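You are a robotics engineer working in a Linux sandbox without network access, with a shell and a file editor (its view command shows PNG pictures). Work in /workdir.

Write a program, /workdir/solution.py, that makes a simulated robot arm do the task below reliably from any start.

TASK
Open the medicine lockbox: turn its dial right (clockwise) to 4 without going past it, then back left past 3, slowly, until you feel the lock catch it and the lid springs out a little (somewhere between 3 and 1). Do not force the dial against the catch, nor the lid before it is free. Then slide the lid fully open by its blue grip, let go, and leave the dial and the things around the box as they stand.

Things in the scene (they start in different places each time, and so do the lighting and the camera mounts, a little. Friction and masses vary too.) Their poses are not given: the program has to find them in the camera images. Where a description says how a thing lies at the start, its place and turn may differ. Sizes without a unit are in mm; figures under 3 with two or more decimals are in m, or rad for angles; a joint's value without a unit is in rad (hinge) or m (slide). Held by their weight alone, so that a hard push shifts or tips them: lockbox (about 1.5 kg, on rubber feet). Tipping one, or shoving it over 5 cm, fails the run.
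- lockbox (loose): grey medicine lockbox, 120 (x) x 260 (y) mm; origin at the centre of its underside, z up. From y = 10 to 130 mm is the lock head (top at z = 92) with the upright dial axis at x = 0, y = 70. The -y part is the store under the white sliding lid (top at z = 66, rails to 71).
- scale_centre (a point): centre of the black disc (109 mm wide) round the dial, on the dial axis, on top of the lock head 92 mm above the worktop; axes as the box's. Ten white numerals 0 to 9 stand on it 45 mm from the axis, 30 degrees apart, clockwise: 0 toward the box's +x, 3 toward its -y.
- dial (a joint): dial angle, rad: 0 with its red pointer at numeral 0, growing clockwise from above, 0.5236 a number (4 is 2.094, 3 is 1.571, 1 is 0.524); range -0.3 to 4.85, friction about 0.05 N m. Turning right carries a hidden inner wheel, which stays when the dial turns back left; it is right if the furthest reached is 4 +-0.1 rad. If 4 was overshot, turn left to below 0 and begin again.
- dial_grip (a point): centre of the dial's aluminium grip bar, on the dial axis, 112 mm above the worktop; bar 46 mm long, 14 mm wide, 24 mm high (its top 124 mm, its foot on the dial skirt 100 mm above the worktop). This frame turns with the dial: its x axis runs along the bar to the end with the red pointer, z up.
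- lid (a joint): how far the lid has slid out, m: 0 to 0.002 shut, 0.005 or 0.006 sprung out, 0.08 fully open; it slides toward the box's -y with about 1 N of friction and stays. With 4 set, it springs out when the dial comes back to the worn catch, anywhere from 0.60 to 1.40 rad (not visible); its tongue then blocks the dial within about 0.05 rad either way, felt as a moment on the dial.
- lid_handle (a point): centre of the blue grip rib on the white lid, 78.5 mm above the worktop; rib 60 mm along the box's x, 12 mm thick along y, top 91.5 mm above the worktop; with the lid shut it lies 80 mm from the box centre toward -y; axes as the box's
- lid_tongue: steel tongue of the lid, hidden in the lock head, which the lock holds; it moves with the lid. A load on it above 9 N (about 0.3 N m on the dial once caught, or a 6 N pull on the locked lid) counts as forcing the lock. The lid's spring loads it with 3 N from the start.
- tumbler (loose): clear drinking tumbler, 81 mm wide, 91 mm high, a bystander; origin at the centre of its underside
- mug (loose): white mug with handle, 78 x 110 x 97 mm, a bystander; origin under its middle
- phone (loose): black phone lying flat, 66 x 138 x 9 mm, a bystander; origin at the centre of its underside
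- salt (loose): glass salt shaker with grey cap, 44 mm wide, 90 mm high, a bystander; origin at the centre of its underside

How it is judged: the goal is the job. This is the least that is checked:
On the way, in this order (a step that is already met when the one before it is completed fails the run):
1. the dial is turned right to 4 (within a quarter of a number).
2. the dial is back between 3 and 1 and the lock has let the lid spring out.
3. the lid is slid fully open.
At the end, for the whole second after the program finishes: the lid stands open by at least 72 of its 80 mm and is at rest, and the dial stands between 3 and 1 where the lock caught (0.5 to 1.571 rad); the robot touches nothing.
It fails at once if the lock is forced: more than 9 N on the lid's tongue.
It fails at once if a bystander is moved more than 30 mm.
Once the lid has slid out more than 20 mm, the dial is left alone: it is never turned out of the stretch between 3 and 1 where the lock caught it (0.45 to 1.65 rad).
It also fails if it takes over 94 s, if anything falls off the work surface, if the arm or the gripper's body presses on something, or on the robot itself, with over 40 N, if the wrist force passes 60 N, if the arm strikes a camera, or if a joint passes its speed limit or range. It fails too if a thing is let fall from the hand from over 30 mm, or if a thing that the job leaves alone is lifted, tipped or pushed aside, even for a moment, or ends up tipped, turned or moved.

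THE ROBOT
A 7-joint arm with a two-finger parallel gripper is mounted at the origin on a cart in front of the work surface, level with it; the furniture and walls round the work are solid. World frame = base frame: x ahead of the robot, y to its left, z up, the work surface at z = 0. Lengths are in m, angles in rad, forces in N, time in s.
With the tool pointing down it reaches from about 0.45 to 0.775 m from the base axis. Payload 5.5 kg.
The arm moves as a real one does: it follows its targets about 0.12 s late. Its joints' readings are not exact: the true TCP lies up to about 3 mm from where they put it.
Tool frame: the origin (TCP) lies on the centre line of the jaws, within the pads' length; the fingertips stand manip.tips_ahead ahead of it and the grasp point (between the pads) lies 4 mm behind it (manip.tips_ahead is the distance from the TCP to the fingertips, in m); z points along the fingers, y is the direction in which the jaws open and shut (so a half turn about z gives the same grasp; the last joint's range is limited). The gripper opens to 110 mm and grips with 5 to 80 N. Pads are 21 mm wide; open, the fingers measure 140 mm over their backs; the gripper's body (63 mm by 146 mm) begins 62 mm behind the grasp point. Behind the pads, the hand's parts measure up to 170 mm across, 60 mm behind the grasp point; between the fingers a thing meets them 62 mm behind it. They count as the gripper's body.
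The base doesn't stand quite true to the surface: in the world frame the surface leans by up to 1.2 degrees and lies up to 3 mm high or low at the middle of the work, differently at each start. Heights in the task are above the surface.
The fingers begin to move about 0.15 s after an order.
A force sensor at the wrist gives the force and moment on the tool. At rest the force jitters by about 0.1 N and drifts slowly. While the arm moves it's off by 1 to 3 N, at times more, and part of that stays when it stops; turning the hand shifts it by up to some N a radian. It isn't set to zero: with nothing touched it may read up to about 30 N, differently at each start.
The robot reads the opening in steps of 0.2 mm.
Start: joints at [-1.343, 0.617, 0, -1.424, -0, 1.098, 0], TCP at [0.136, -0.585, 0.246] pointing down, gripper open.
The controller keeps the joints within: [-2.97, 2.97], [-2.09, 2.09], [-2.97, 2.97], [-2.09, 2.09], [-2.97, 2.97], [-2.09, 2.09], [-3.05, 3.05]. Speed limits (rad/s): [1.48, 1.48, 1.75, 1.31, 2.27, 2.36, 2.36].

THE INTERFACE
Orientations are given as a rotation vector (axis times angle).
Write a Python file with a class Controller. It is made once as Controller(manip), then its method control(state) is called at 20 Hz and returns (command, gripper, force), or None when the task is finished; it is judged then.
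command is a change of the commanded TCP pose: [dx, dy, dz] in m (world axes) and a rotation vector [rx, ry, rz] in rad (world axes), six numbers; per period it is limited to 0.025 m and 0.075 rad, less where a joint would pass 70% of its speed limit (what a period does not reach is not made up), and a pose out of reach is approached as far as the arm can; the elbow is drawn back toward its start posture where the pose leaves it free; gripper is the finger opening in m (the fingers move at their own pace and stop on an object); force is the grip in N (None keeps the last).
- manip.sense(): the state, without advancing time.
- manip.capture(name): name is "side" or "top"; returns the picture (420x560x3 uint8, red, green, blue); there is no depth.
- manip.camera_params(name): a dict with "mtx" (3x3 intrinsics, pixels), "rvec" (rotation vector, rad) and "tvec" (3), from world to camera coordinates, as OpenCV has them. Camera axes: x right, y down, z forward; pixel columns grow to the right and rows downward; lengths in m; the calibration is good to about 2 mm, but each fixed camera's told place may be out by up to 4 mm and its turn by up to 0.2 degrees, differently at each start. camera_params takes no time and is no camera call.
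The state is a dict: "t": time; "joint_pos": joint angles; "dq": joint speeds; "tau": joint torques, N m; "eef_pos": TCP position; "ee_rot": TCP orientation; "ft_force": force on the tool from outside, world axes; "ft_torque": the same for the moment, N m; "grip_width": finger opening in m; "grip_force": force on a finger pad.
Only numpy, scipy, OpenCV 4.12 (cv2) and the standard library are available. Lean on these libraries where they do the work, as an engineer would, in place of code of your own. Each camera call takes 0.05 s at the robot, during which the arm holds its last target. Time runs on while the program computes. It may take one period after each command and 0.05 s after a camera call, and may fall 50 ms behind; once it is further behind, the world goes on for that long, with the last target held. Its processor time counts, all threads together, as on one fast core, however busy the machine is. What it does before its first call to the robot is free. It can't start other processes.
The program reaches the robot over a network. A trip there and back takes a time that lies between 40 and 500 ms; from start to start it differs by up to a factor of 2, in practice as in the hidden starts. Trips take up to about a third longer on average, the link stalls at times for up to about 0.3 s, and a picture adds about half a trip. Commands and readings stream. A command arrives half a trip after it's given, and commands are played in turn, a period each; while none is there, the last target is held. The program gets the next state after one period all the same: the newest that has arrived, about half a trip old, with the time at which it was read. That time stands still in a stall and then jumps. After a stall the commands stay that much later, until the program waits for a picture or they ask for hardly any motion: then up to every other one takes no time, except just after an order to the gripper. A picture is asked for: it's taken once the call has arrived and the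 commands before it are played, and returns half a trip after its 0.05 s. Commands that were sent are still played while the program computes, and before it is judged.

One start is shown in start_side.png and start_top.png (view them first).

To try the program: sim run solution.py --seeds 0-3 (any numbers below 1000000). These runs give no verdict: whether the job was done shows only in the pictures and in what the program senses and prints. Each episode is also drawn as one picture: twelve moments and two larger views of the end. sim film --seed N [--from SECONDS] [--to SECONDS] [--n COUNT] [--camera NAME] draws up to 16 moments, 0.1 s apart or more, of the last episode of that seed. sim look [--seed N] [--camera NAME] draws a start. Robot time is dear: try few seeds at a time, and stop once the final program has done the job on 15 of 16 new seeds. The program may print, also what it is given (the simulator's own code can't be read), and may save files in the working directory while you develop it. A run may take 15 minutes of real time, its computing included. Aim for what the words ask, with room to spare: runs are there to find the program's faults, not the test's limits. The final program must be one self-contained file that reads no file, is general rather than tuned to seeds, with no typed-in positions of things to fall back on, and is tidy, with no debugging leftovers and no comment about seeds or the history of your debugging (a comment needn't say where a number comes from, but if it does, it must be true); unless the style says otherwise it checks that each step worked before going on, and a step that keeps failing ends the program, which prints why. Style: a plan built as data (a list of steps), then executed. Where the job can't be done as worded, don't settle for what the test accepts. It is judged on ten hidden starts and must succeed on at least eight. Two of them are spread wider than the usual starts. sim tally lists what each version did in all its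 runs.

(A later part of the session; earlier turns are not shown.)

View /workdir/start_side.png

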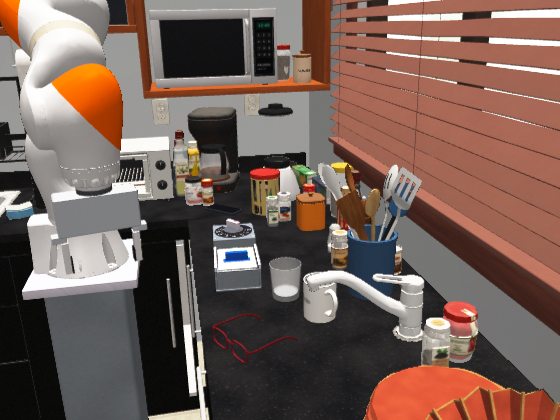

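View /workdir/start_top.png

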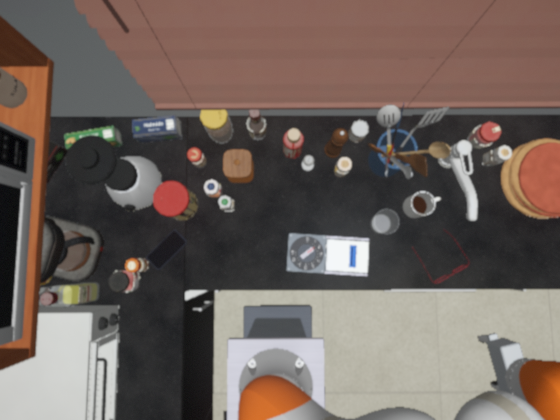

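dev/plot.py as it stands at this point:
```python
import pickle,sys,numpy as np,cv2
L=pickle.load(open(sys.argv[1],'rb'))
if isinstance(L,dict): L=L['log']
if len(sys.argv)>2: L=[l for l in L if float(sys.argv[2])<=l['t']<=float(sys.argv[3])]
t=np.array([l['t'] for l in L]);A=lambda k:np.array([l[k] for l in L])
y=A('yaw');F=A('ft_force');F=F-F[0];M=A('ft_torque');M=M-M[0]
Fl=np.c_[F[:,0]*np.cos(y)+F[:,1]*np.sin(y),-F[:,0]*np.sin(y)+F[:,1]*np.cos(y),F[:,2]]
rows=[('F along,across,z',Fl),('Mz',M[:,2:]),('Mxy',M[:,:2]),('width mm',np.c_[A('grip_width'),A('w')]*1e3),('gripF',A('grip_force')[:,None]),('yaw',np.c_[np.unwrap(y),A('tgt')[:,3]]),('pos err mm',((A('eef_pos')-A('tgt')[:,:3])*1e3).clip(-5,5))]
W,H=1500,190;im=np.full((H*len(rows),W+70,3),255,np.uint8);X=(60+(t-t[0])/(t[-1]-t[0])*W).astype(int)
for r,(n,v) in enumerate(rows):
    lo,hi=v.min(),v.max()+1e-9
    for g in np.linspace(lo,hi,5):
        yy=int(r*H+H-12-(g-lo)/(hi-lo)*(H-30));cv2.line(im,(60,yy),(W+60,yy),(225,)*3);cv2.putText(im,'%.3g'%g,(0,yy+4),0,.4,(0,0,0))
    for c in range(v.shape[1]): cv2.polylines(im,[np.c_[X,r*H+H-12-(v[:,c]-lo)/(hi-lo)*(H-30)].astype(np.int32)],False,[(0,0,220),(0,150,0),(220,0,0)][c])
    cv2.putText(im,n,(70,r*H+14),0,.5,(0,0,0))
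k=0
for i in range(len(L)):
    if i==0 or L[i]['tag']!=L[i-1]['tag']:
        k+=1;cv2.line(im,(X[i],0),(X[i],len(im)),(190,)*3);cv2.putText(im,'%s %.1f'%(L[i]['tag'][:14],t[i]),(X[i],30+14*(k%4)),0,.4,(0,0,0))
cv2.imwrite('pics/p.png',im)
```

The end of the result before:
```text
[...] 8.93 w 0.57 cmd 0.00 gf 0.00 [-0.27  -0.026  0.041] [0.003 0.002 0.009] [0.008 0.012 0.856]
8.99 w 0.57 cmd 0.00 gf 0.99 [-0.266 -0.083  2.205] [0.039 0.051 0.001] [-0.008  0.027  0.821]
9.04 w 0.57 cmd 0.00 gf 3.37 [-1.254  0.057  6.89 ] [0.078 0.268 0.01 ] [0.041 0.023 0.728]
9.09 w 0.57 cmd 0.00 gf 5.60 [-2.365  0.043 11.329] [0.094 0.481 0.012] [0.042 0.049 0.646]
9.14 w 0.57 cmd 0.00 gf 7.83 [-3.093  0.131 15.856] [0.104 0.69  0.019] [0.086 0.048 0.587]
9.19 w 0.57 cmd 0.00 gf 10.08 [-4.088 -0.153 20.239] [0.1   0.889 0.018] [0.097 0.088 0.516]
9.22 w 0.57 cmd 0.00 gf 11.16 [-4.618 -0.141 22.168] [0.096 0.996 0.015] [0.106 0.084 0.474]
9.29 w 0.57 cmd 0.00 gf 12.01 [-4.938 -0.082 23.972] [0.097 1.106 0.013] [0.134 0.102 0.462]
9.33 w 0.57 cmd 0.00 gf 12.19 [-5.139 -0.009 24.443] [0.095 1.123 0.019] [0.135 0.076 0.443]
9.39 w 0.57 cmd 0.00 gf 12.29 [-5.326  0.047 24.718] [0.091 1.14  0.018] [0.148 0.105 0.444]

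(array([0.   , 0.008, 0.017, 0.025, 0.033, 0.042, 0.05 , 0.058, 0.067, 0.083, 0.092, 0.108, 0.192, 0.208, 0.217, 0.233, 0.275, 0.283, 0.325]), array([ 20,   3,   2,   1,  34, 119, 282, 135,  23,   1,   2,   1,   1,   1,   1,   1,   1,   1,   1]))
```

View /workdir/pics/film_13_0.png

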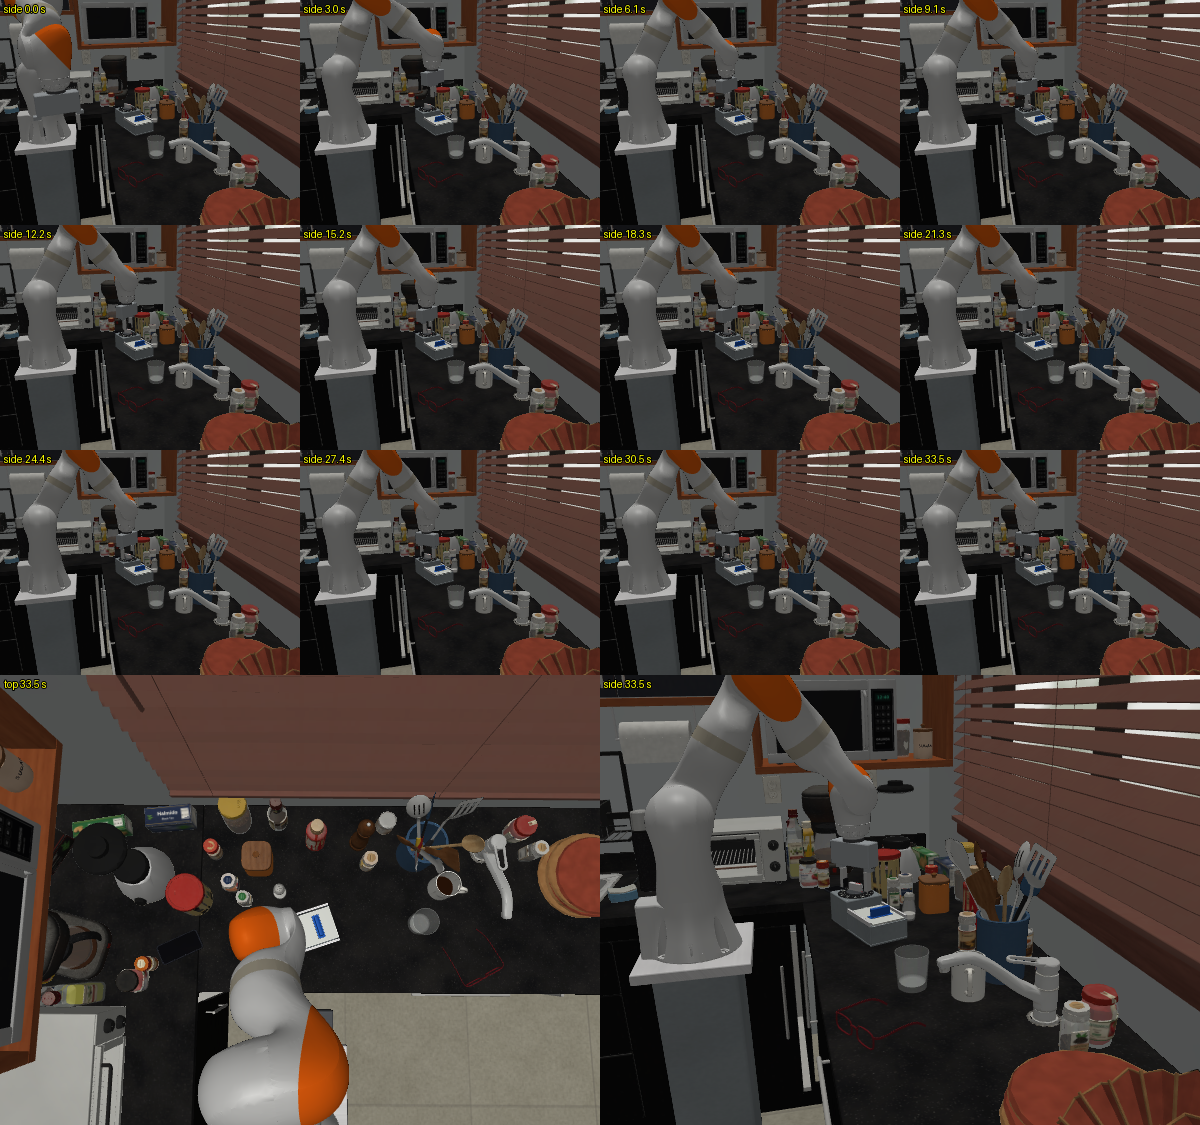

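```bash
cd /workdir; cat > dev/robot.py <<'E'


# ---------------------------------------------------------------- the arm
PERIOD = 0.05
GRIP_FORCE = 5.0        # so light that the bar prises the jaws apart before the lock is forced
SENSOR_LEVER = 0.20     # from the wrist sensor to the pads
SIDE_STIFFNESS = 1.0e4  # N/m, of the arm and the fingers together
BUMP_FORCE = 12.0


class Arm:
    """Motions of the downward-pointing hand, as generators that yield once a period.

    A pose is (x, y, z, yaw); yaw is the direction of the pads' width, and the jaws move at right angles to it.
    """

    def __init__(self, state):
        self.state, self.fresh = state, True
        self.recent = deque([state], maxlen=4)
        self.target = self.pose
        self.sent = self.pose
        self.opening = state["grip_width"]
        self.tare()

    def update(self, state):
        self.fresh = state["t"] > self.state["t"]
        self.state = state
        if self.fresh:
            self.recent.append(state)

    def command(self):
        change, self.sent = self.target - self.sent, self.target.copy()
        return np.r_[change[:3], 0.0, 0.0, change[3]], self.opening, GRIP_FORCE

    # ---- sensing
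    @property
    def pose(self):
        x_axis = Rotation.from_rotvec(self.state["ee_rot"]).apply([1.0, 0.0, 0.0])
        joints = self.state["joint_pos"]
        unwound = np.pi + joints[0] - joints[6]
        return np.r_[self.state["eef_pos"], unwound + wrap(np.arctan2(x_axis[1], x_axis[0]) - unwound)]

    @property
    def width(self):
        return self.state["grip_width"]

    def tare(self):
        self.force_zero = np.mean([s["ft_force"] for s in self.recent], axis=0)
        self.moment_zero = np.mean([s["ft_torque"] for s in self.recent], axis=0)

    @property
    def side_force(self):
        """Horizontal force on the fingers, from the wrist moment, which is much quieter than the force."""
        moment = self.state["ft_torque"] - self.moment_zero
        return np.array([-moment[1], moment[0], 0.0]) / SENSOR_LEVER

    @property
    def twist(self):
        return self.state["ft_torque"][2] - self.moment_zero[2]

    # ---- moving
    def pause(self, seconds):
        for _ in range(round(seconds / PERIOD)):
            yield

    def until(self, condition, seconds, complaint):
        for _ in range(round(seconds / PERIOD)):
            if condition():
                return
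            yield
        raise StepFailed(complaint)

    def settle(self):
        def arrived():
            error = self.pose - self.target
            return np.linalg.norm(error[:3]) < 0.0007 and abs(error[3]) < 0.004

        yield from self.until(arrived, 3.0, "the arm did not reach its target")

    def glide(self, change, seconds, apply=None):
        """Spread a change of the target over the time, with a smooth start and stop."""
        count = max(4, int(np.ceil(seconds / PERIOD)))
        for share in np.diff(1 - np.cos(np.linspace(0, np.pi, count + 1))) / 2:
            if apply:
                apply(share * change)
            else:
                self.target = self.target + share * change
            yield

    def move(self, position=None, yaw=None, speed=0.12, turn_rate=0.85):
        """Straight move at the given mean speeds."""
        goal = np.r_[self.target[:3] if position is None else position, self.target[3] if yaw is None else yaw]
        change = goal - self.target
        yield from self.glide(change, max(np.linalg.norm(change[:3]) / speed, abs(change[3]) / turn_rate, 0.4))

    def swing(self, position, yaw):
        """Long move on an arc round the base, which keeps the hand within reach."""

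        def polar(pose):
            return np.r_[np.hypot(*pose[:2]), np.arctan2(pose[1], pose[0]), pose[2:]]

        def advance(step):
            radius, bearing, z, angle = polar(self.target) + step
            self.target = np.r_[radius * heading(bearing)[:2], z, angle]

        change = polar(np.r_[position, yaw]) - polar(self.target)
        rates = np.abs(np.r_[change, change[3] - change[1]]) / [0.12, 0.50, 0.12, 0.85, 0.85]
        yield from self.glide(change, rates.max(), advance)

    def watched(self, motion, limit=BUMP_FORCE):
        """Run a motion, and break it off if the hand meets a force above the limit."""
        for _ in motion:
            force = self.state["ft_force"] - self.force_zero
            if max(np.linalg.norm(self.side_force), abs(force[2])) > limit:
                self.target = self.pose
                raise StepFailed("the hand met an unexpected force")
            yield

    def yielding(self, motion):
        """Run a motion while the hand gives way to side forces, and so stays on the axis of what it holds."""
        for _ in motion:
            if self.fresh:
                self.target[:3] += self.side_force / SIDE_STIFFNESS * PERIOD / 0.8
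            yield

    def creep(self, direction, distance, speed, lead, felt):
        """Advance until felt() is true; returns whether it was within the distance.

        The target never leads the last reading by more than `lead`, which bounds the overshoot on any link.
        """
        start, reading, gone = self.target.copy(), self.pose, 0.0
        for _ in range(round(4 * distance / speed / PERIOD)):
            if self.fresh and felt():
                return True
            seen = (self.pose - reading) @ direction
            if seen > distance - lead / 2:
                break
            step = np.clip(min(seen + lead, distance) - gone, 0.0, speed * PERIOD)
            self.target, gone = self.target + step * direction, gone + step
            yield
        return False

    def open_to(self, width):
        self.opening = width
        yield from self.until(lambda: abs(self.width - width) < 0.001, 2.5, "the fingers did not reach their opening")

    def centre_on(self, size, play=0.009, lead=0.0013):
        """Close the jaws slowly until a finger touches the thing between them, then centre the hand on it."""
        yield from self.settle()
        self.tare()
        jaws = heading(self.target[3] + np.pi / 2)
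        self.opening = size + 2 * play

        def touching():
            return abs(self.side_force @ jaws) > 0.5 or self.state["grip_force"] > 0.5

        yield from self.until(lambda: touching() or self.width < self.opening + lead, 2.5, "the fingers did not close")
        for _ in range(round(12.0 / PERIOD)):
            if touching() or self.width < size - 0.002:
                break
            self.opening = min(self.opening, max(self.opening - 0.008 * PERIOD, self.width - lead))
            yield
        if not touching():
            raise StepFailed("the fingers found nothing between them")
        push = self.side_force @ jaws
        offset = np.sign(push) * max(self.width - size, 0.0) / 2 + push / SIDE_STIFFNESS
        self.opening = self.width + 0.003
        yield from self.move(self.target[:3] + offset * jaws, speed=0.012)


# ---------------------------------------------------------------- the job
SET_ANGLE = 4 * NUMBER - 0.02   # a hair short of 4, so as never to pass it
CLEAR_ANGLE = -0.12
CATCH_RANGE = (0.50, 1.571)
TRAVEL_HEIGHT = 0.20
FINGER_DEPTH = 0.013            # of the fingertips below the top of the bar or the rib
RIB_PLAY = 0.001                # on either side of the rib, so that the fingers cannot lift or skew the box
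LID_SPRUNG = 0.0055


class Job:
    """The actions of the plan. Each raises StepFailed if it does not have its effect."""

    def __init__(self, manip, arm):
        self.manip, self.arm = manip, arm
        self.lookout = arm.pose[:3]
        self.box = None
        self.shut_lid = None        # what the pictures give for the lid while it is shut
        self.shift = np.zeros(3)    # from where the camera puts the box to where the fingers find it
        self.zero_yaw = None        # hand yaw that holds the dial at 0
        self.wheel_moved = False

    @property
    def dial(self):
        return self.zero_yaw - self.arm.pose[3]

    def grasp_point(self, top):
        return top + self.shift + [0.0, 0.0, self.manip.tips_ahead - FINGER_DEPTH]

    @staticmethod
    def easiest_yaw(yaw, position):
        """Of the hand yaws that give the same grasp, the one nearest the middle of the last joint's range."""
        middle = np.pi + np.arctan2(position[1], position[0])
        return middle + wrap(yaw - middle, np.pi)

    def look(self, expected=None):
        image, camera = self.manip.capture("top"), Camera(self.manip.camera_params("top"))
        guess = expected or guess_box(image, camera)
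        box, misfit = fit_box(image, camera, guess._replace(dial=guess_dial(image, camera, guess)))
        yield
        if misfit > 0.4:
            raise StepFailed("the top picture does not match the lockbox")
        self.box = box

    def reach(self, position, yaw, opening):
        self.arm.opening = opening
        yield from self.arm.swing([*position[:2], TRAVEL_HEIGHT], yaw)
        yield from self.arm.move(position + [0.0, 0.0, FINGER_DEPTH + 0.015])
        yield from self.arm.settle()
        self.arm.tare()
        yield from self.arm.watched(self.arm.move(position, speed=0.025))
        yield from self.arm.watched(self.arm.settle())

    def withdraw(self):
        """Let go, rise, and swing out of the top camera's view of the box."""
        arm = self.arm
        if arm.target[2] < TRAVEL_HEIGHT - 0.01:
            yield from arm.open_to(max(arm.opening, 0.036))
            yield from arm.move([*arm.target[:2], TRAVEL_HEIGHT])
        turn = np.arctan2(self.lookout[1], self.lookout[0]) - np.arctan2(arm.target[1], arm.target[0])
        yield from arm.swing(self.lookout, arm.target[3] + turn)

    def recover(self):
        """Come to rest, take the arm's actual pose as its target, and withdraw."""
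        yield from self.arm.pause(1.0)
        self.arm.target, self.arm.sent = self.arm.pose, self.arm.pose
        yield from self.withdraw()

    # ---- the dial
    def find_box(self):
        yield from self.look()
        if self.shut_lid is None:
            self.shut_lid = self.box.lid
        self.wheel_moved |= self.box.dial > SET_ANGLE

    def reach_dial(self):
        position, middle = self.grasp_point(self.box.bar_top), (SET_ANGLE + CLEAR_ANGLE) / 2
        self.zero_yaw = self.easiest_yaw(self.box.yaw - middle, position) + middle
        across = self.easiest_yaw(self.zero_yaw - self.box.dial + np.pi / 2, position)
        yield from self.reach(position, across, BAR_LENGTH + 0.034)

    def centre_along_bar(self):
        yield from self.arm.centre_on(BAR_LENGTH)
        yield from self.arm.open_to(BAR_LENGTH + 0.030)
        yield from self.arm.watched(self.arm.move(yaw=self.zero_yaw - self.box.dial))

    def grip_bar(self):
        arm = self.arm
        yield from arm.centre_on(BAR_WIDTH)
        yield from arm.settle()
        arm.opening = 0.0
        yield from arm.until(lambda: arm.state["grip_force"] > 0.8 * GRIP_FORCE, 2.5, "the fingers did not grip")
        yield from arm.yielding(arm.pause(0.4))
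        self.check_bar_held()

    def check_bar_held(self):
        if abs(self.arm.width - BAR_WIDTH) > 0.001:
            raise StepFailed(f"the bar does not lie flat in the jaws ({1000 * self.arm.width:.1f} mm open)")

    def turn_dial(self, angle, rate):
        arm = self.arm
        yield from arm.watched(arm.yielding(arm.move(yaw=self.zero_yaw - angle, turn_rate=rate)))
        yield from arm.yielding(arm.settle())
        self.check_bar_held()

    def clear_wheel(self):
        """After a failed try, begin again from below 0."""
        if self.wheel_moved:
            yield from self.turn_dial(CLEAR_ANGLE, 0.4)
        self.wheel_moved = True

    def feel_for_catch(self):
        """Turn slowly left until the moment rises above the dial's friction, then ease off the catch."""
        arm, trail = self.arm, []

        def caught():
            trail.append((self.dial, arm.twist, arm.width))
            behind = [row for row in trail if 0.04 < row[0] - self.dial < 0.20]
            if len(behind) < 3:
                return False
            _, twist, width = np.median(behind, axis=0)
            return all(twist - row[1] > 0.035 for row in trail[-2:]) or arm.width - width > 0.0007

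        distance = self.dial - CATCH_RANGE[0]
        found = False

        def search():
            nonlocal found
            found = yield from arm.creep(np.array([0.0, 0.0, 0.0, 1.0]), distance, 0.12, 0.035, caught)

        yield from arm.watched(arm.yielding(search()))
        if not found:
            raise StepFailed("the lock did not catch between 3 and 1")
        yield from self.turn_dial(self.dial + 0.035, 0.3)
        self.shift[:2] = (arm.target[:3] - self.box.bar_top)[:2]

    def check_dial_at_catch(self):
        if not CATCH_RANGE[0] <= self.box.dial <= CATCH_RANGE[1]:
            raise StepFailed(f"the dial stands at {self.box.dial / NUMBER:.1f}, not between 3 and 1")

    def check_lid_sprung(self):
        yield from self.look(self.box._replace(lid=self.shut_lid + LID_SPRUNG / 2))
        if self.box.lid - self.shut_lid < 0.002:
            raise StepFailed("the lid has not sprung out")
        self.check_dial_at_catch()

    # ---- the lid
    def find_lid(self):
        yield from self.look(self.box)

    def take_rib(self):
        position = self.grasp_point(self.box.rib_top)
        position -= RIB_PLAY * heading(self.box.yaw + np.pi / 2)
        yield from self.reach(position, self.easiest_yaw(self.box.yaw, position), 0.040)
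        yield from self.arm.watched(self.arm.open_to(RIB_WIDTH + 0.010))
        self.arm.tare()
        for opening in np.linspace(self.arm.opening, RIB_WIDTH + 2 * RIB_PLAY, 12):
            self.arm.opening = opening
            yield from self.arm.watched(self.arm.pause(PERIOD), 5.0)

    def slide_lid(self):
        """Slide the lid out: a little to feel that it is free, briskly, then slowly up to its end stop."""
        arm, outward = self.arm, -heading(self.box.yaw + np.pi / 2)
        start, left = arm.target[:3].copy(), LID_TRAVEL - self.box.lid

        def stopped():
            return -arm.side_force @ outward > 2.5

        direction = np.r_[outward, 0.0]
        try:
            if (yield from arm.creep(direction, 0.002, 0.003, 0.0005, stopped)) and left > 0.01:
                raise StepFailed("the lid is not free")
            yield from arm.watched(arm.move(start + max(left - 0.003, 0.002) * outward, speed=0.030), 5.0)
            yield from arm.settle()
            if not (yield from arm.creep(direction, 0.009, 0.003, 0.0004, stopped)):
                raise StepFailed("the lid's end stop was not felt")
        finally:
            self.box = self.box._replace(lid=min(self.box.lid + (arm.pose[:3] - start) @ outward, LID_TRAVEL))

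    def check_lid_open(self):
        yield from self.look(self.box)
        if self.box.lid < LID_TRAVEL - 0.004:
            raise StepFailed(f"the lid stands only {1000 * self.box.lid:.0f} mm open")
        self.check_dial_at_catch()


# A step that fails sends the plan back to the step named in `retry`; unless `keep_hold`, the hand withdraws first.
Step = namedtuple("Step", "name action args retry keep_hold", defaults=((), "find the box", False))
MAX_FAILURES = 2

PLAN = [
    Step("find the box", Job.find_box),
    Step("reach the dial", Job.reach_dial),
    Step("centre along the bar", Job.centre_along_bar),
    Step("grip the bar", Job.grip_bar),
    Step("clear the wheel", Job.clear_wheel),
    Step("turn right to 4", Job.turn_dial, (SET_ANGLE, 0.45)),
    Step("turn back to 3", Job.turn_dial, (3 * NUMBER, 0.35)),
    Step("feel for the catch", Job.feel_for_catch, retry="clear the wheel", keep_hold=True),
    Step("let go of the dial", Job.withdraw),
    Step("check that the lid sprang out", Job.check_lid_sprung),
    Step("take the blue grip", Job.take_rib, retry="take the blue grip"),
    Step("slide the lid open", Job.slide_lid, retry="take the blue grip"),
    Step("let go of the lid", Job.withdraw, retry="let go of the lid"),
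    Step("check that the lid is open", Job.check_lid_open, retry="take the blue grip"),
]


def execute(plan, job):
    names = [step.name for step in plan]
    failures = dict.fromkeys(names, 0)
    index = 0
    while index < len(plan):
        step = plan[index]
        try:
            yield from step.action(job, *step.args)
            index += 1
        except StepFailed as failure:
            failures[step.name] += 1
            give_up = failures[step.name] >= MAX_FAILURES
            print(f"{'Giving up' if give_up else 'Trying again'}: '{step.name}' failed: {failure}")
            if give_up or not step.keep_hold:
                yield from job.recover()
            if give_up:
                return
            index = names.index(step.retry)
    print(f"Done: lid {1000 * job.box.lid:.1f} mm open, dial at {job.box.dial / NUMBER:.2f}")


class Controller:
    def __init__(self, manip):
        self.manip = manip
        self.arm = self.run = None

    def control(self, state):
        if self.arm is None:
            self.arm = Arm(state)
            self.run = execute(PLAN, Job(self.manip, self.arm))
        self.arm.update(state)
        try:
            next(self.run)
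        except StopIteration:
            return None
        except StepFailed as failure:
            print(f"Giving up: could not withdraw: {failure}")
            return None
        return self.arm.command()
E
cat > dev/logtail.py <<'E'

import pickle,os,time
_C=Controller;_cur={'tag':'','ev':[],'ims':[]}
def _wrap(step):
    def act(job,*a):
        _cur['tag']=step.name;_cur['job']=job;t0=job.arm.state['t']
        yield from step.action(job,*a)
        extra=''
        if 'check' in step.name or 'find' in step.name: extra=str(np.round(job.box,4).tolist())
        if 'catch' in step.name: extra='dial %.3f shift %s'%(job.dial,np.round(job.shift*1e3,1))
        if 'slide' in step.name: extra='rib by hand %.1f'%(-1e3*job.box.to_box((job.arm.pose[:3]-job.shift)[None])[1][0]-80-1)
        _cur['ev'].append((step.name,job.arm.state['t']-t0,extra))
    return step._replace(action=act)
PLAN=[_wrap(s) for s in PLAN]
_fb=fit_box
def fit_box(im,cam,g):
    r=_fb(im,cam,g);_cur['ims'].append((im,dict(mtx=cam.mtx,rvec=cam.rvec,tvec=cam.tvec),tuple(g),tuple(r[0]),r[1]));return r
class Controller(_C):
    log=[]
    def control(s,st):
        r=_C.control(s,st);a=s.arm
        s.log.append(dict(st,tag=_cur['tag'],tgt=a.target.copy(),w=a.opening,yaw=a.pose[3],side=np.linalg.norm(a.side_force),tw=a.twist))
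        if r is None:
            b=_cur['ims'][0][3];fn='data/run_%d_%d.pkl'%(b[0]*1e3,b[1]*1e3)
            pickle.dump(dict(log=s.log,ims=_cur['ims']),open('/workdir/'+fn,'wb'));print(fn,'misfit',[round(i[4],2) for i in _cur['ims']])
            for n,d,e in _cur['ev']:
                if e: print(' ',n,e)
            out=[]
            for n,d,e in _cur['ev']:
                L=[l for l in s.log if l['tag']==n]
                out.append('%s %.1fs'%(n[:12],d)+(' %.1fN'%max(l['side'] for l in L) if L and n.split()[0] in('centre','grip','turn','feel','slide') else '')+(' %.3fNm'%max(abs(l['tw']) for l in L) if n.split()[0] in('turn','feel') else ''))
            print('  '+' | '.join(out))
        return r
E
cat > dev/build.sh <<'E'
cat dev/vision.py dev/robot.py > solution.py; cat solution.py dev/logtail.py > dev/logged.py
E
sh dev/build.sh; sim run dev/logged.py --seeds 0; python3 dev/plot.py $(ls -t data/run*|head -1)
```

View /workdir/pics/p.png

```text
seed 0: ran (54.96 s, 0.26 s of it while the program computed)
  peaks (forces smoothed over 0.04 s; joint_speed as a share of its limit): {'wrist_N': 6.4, 'joint_speed': 0.46}
  printed:
    Done: lid 80.2 mm open, dial at 1.68
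    data/run_486_7.pkl misfit [np.float64(0.1), np.float64(0.11), np.float64(0.15)]
      find the box [0.4868, 0.0079, 0.3231, 1.1525, 0.0012]
      feel for the catch dial 0.865 shift [-1.4  0.   0. ]
      check that the lid sprang out [0.4868, 0.0079, 0.3229, 0.8762, 0.0068]
      slide the lid open rib by hand 80.5
      check that the lid is open [0.4869, 0.0076, 0.3221, 0.8789, 0.0802]
      find the box 0.3s | reach the di 5.1s | centre along 7.4s 5.0N | grip the bar 7.0s 5.4N | clear the wh 0.0s | turn right t 2.2s 1.1N 0.138Nm | turn back to 1.8s 0.7N 0.167Nm | feel for the 8.8s 1.3N 0.151Nm | let go of th 4.2s | check that t 0.4s | take the blu 6.3s | slide the li 5.9s 1.3N | let go of th 3.7s | check that t 0.4s
seed 0 drawn, picture: /workdir/pics/film_14_0.png
1 run
```

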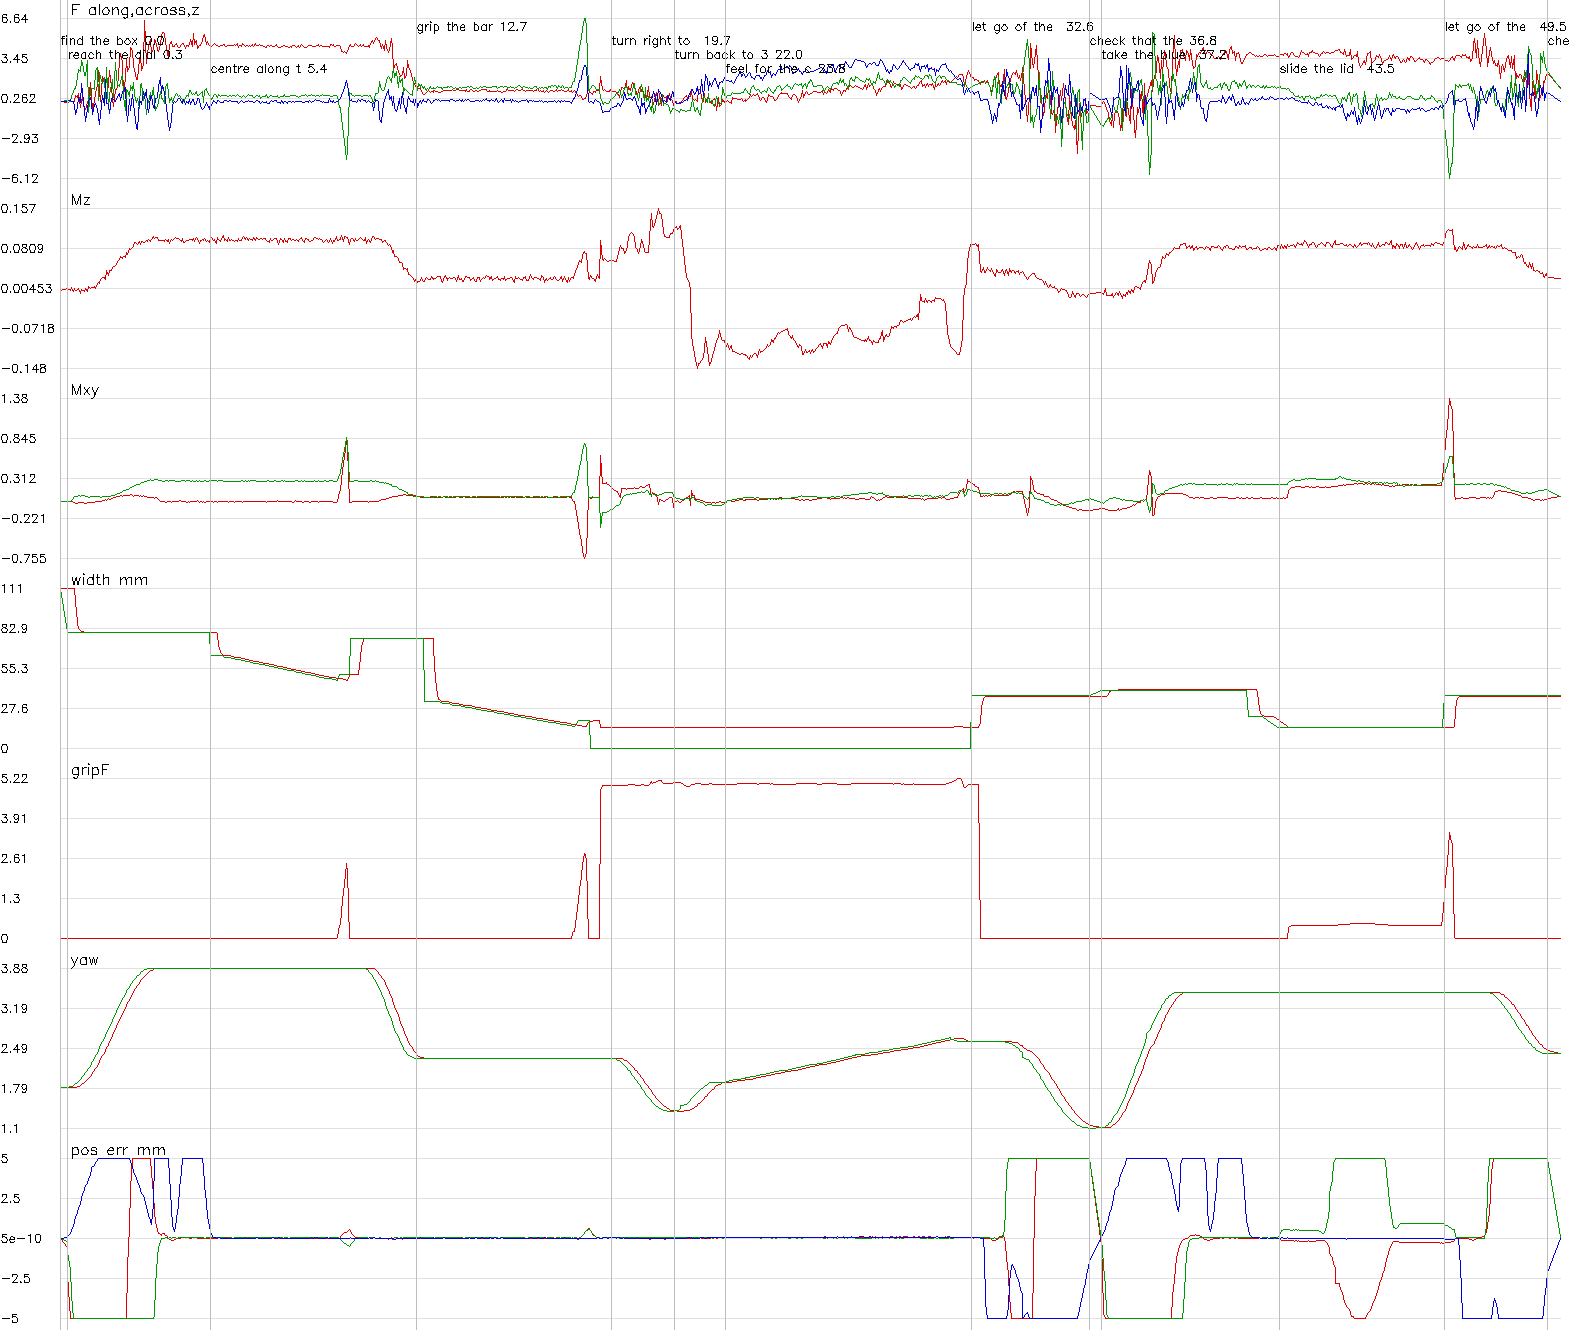

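```bash
cd /workdir; cat > dev/mz.py <<'E'
import pickle,sys,numpy as np,cv2
rows=[]
for fn in sys.argv[1:]:
    D=pickle.load(open(fn,'rb'));L=[l for l in D['log'] if l['tag'].split()[0] in('turn','feel','clear')]
    b=D['ims'][0][3];z=L[0]['yaw']+b[3]
    d=np.array([z-l['yaw'] for l in L]);im=np.full((260,750,3),255,np.uint8);X=(d-.4)*400
    for g in np.arange(-.25,.26,.05): y=int(130-g*500);cv2.line(im,(30,y),(750,y),(220,)*3);cv2.putText(im,'%.2f'%g,(0,y+4),0,.35,(0,0,0))
    for g in np.arange(.6,2.2,.2): x=int((g-.4)*400);cv2.line(im,(x,0),(x,260),(220,)*3);cv2.putText(im,'%.1f'%g,(x,255),0,.35,(0,0,0))
    cv2.polylines(im,[np.c_[X,[130-500*l['tw'] for l in L]].astype(np.int32)],False,(0,0,220))
    cv2.polylines(im,[np.c_[X,[130-5e4*(l['grip_width']-.014) for l in L]].astype(np.int32)],False,(220,0,0))
    cv2.putText(im,fn,(300,12),0,.4,(0,0,0));rows.append(im)
if len(rows)%2: rows.append(rows[0]*0+255)
cv2.imwrite('pics/m.png',np.vstack([np.hstack(rows[i:i+2]) for i in range(0,len(rows),2)]))
E
sim run dev/logged.py --seeds 3-5; python3 dev/mz.py data/run*
```

View /workdir/pics/m.png

```text
seed 3: ran (48.13 s, 0.35 s of it while the program computed)
  peaks (forces smoothed over 0.04 s; joint_speed as a share of its limit): {'wrist_N': 8.15, 'joint_speed': 0.47}
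  printed:
    Done: lid 79.0 mm open, dial at 1.76
    data/run_513_-119.pkl misfit [np.float64(0.1), np.float64(0.11), np.float64(0.17)]
      find the box [0.5137, -0.1195, 0.0402, 0.959, 0.0001]
      feel for the catch dial 0.917 shift [1.9 3.9 0. ]
      check that the lid sprang out [0.5137, -0.1195, 0.0404, 0.9235, 0.0063]
      slide the lid open rib by hand 80.6
      check that the lid is open [0.5137, -0.1196, 0.0398, 0.9226, 0.079]
      find the box 0.3s | reach the di 4.5s | centre along 6.5s 3.9N | grip the bar 5.2s 2.0N | clear the wh 0.0s | turn right t 2.8s 1.1N 0.163Nm | turn back to 1.8s 1.4N 0.144Nm | feel for the 6.5s 1.0N 0.164Nm | let go of th 3.6s | check that t 0.3s | take the blu 5.9s | slide the li 5.8s 1.1N | let go of th 3.2s | check that t 0.4s
seed 4: ran (52.66 s, 0.53 s of it while the program computed)
  peaks (forces smoothed over 0.04 s; joint_speed as a share of its limit): {'wrist_N': 8.58, 'joint_speed': 0.48}
  printed:
    Done: lid 80.3 mm open, dial at 1.38
    data/run_527_-63.pkl misfit [np.float64(0.09), np.float64(0.1), np.float64(0.16)]
      find the box [0.528, -0.0637, 0.1129, 1.0306, 0.001]
      feel for the catch dial 0.711 shift [ 5.1 -2.8  0. ]
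      check that the lid sprang out [0.528, -0.0637, 0.1128, 0.724, 0.0072]
      slide the lid open rib by hand 80.8
      check that the lid is open [0.5281, -0.0638, 0.1128, 0.7247, 0.0803]
      find the box 0.4s | reach the di 4.8s | centre along 6.2s 3.3N | grip the bar 7.1s 3.2N | clear the wh 0.0s | turn right t 2.7s 1.7N 0.124Nm | turn back to 1.8s 1.1N 0.186Nm | feel for the 8.3s 0.9N 0.169Nm | let go of th 3.8s | check that t 0.6s | take the blu 6.1s | slide the li 5.9s 2.6N | let go of th 3.4s | check that t 0.3s
seed 5: stopped at 94.01 s: out of time (94.01 s, 0.76 s of it while the program computed)
  peaks (forces smoothed over 0.04 s; joint_speed as a share of its limit): {'wrist_N': 6.76, 'joint_speed': 0.48}
  printed:
    Trying again: 'check that the lid sprang out' failed: the lid has not sprung out
    Trying again: 'grip the bar' failed: the bar does not lie flat in the jaws (17.1 mm open)
    Trying again: 'clear the wheel' failed: the bar does not lie flat in the jaws (28.1 mm open)
seed 3 drawn, picture: /workdir/pics/film_17_3.png
seed 4 drawn, picture: /workdir/pics/film_17_4.png
seed 5 drawn, picture: /workdir/pics/film_17_5.png
3 run
```

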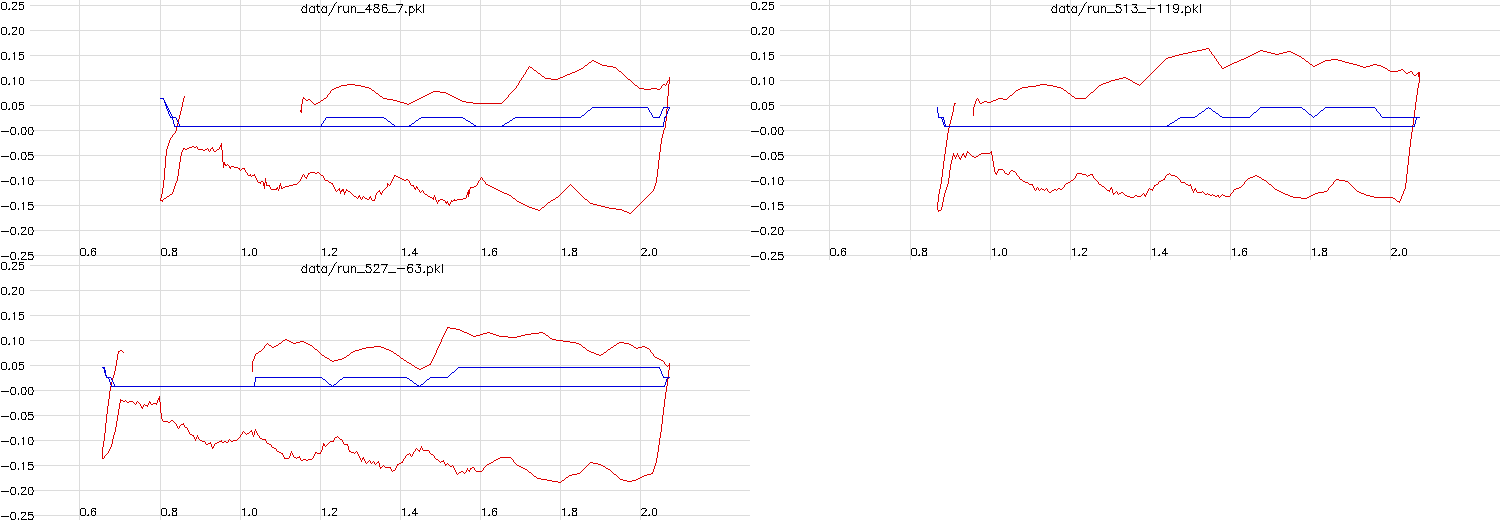

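```bash
cd /workdir; sed -i 's/        if r is None:/        if STOP and st["t"]>STOP: r=None\n        if r is None:/; s/^_C=Controller/STOP=92\n_C=Controller/' dev/logtail.py; sh dev/build.sh; sed -i 's/^STOP=92/STOP=58/' dev/logged.py; sim run dev/logged.py --seeds 5; f=$(ls -t data/run*|head -1); python3 dev/plot.py $f; python3 dev/mz.py $f; python3 -c "
import pickle,numpy as np
for i in pickle.load(open('$f','rb'))['ims']: print(np.round(i[2],4),np.round(i[3],4),i[4])"
```

View /workdir/pics/p.png

View /workdir/pics/m.png

```text
seed 5: ran (59.51 s, 0.26 s of it while the program computed)
  peaks (forces smoothed over 0.04 s; joint_speed as a share of its limit): {'wrist_N': 5.16, 'joint_speed': 0.48}
  printed:
    Trying again: 'check that the lid sprang out' failed: the lid has not sprung out
    Trying again: 'grip the bar' failed: the bar does not lie flat in the jaws (17.1 mm open)
    data/run_527_-212.pkl misfit [np.float64(0.09), np.float64(0.09), np.float64(0.09)]
      find the box [0.5277, -0.2122, -0.2352, 0.8108, -0.0009]
      feel for the catch dial 1.352 shift [ 3.1 -0.9  0. ]
      find the box [0.5277, -0.2123, -0.235, 1.3609, -0.0008]
      find the box 0.1s | reach the di 4.5s | centre along 7.6s 2.5N | grip the bar 7.1s 3.7N | clear the wh 0.0s | turn right t 3.1s 1.4N 0.316Nm | turn back to 1.8s 1.1N 0.285Nm | feel for the 2.9s 0.7N 0.250Nm | let go of th 3.5s | find the box 0.3s | reach the di 5.5s | centre along 10.8s 2.5N
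seed 5 drawn, picture: /workdir/pics/film_18_5.png
1 run
[ 0.5237 -0.2072 -0.2195  0.74    0.    ] [ 0.5277 -0.2122 -0.2352  0.8108 -0.0009] 0.08900755564781104
[ 0.5277 -0.2122 -0.2352  1.3     0.0018] [ 5.277e-01 -2.123e-01 -2.350e-01  1.361e+00 -8.000e-04] 0.08824161421957137
[ 0.5241 -0.2073 -0.2226  1.14    0.    ] [ 5.2770e-01 -2.1230e-01 -2.3500e-01  1.3609e+00 -8.0000e-04] 0.08963795606223939
```

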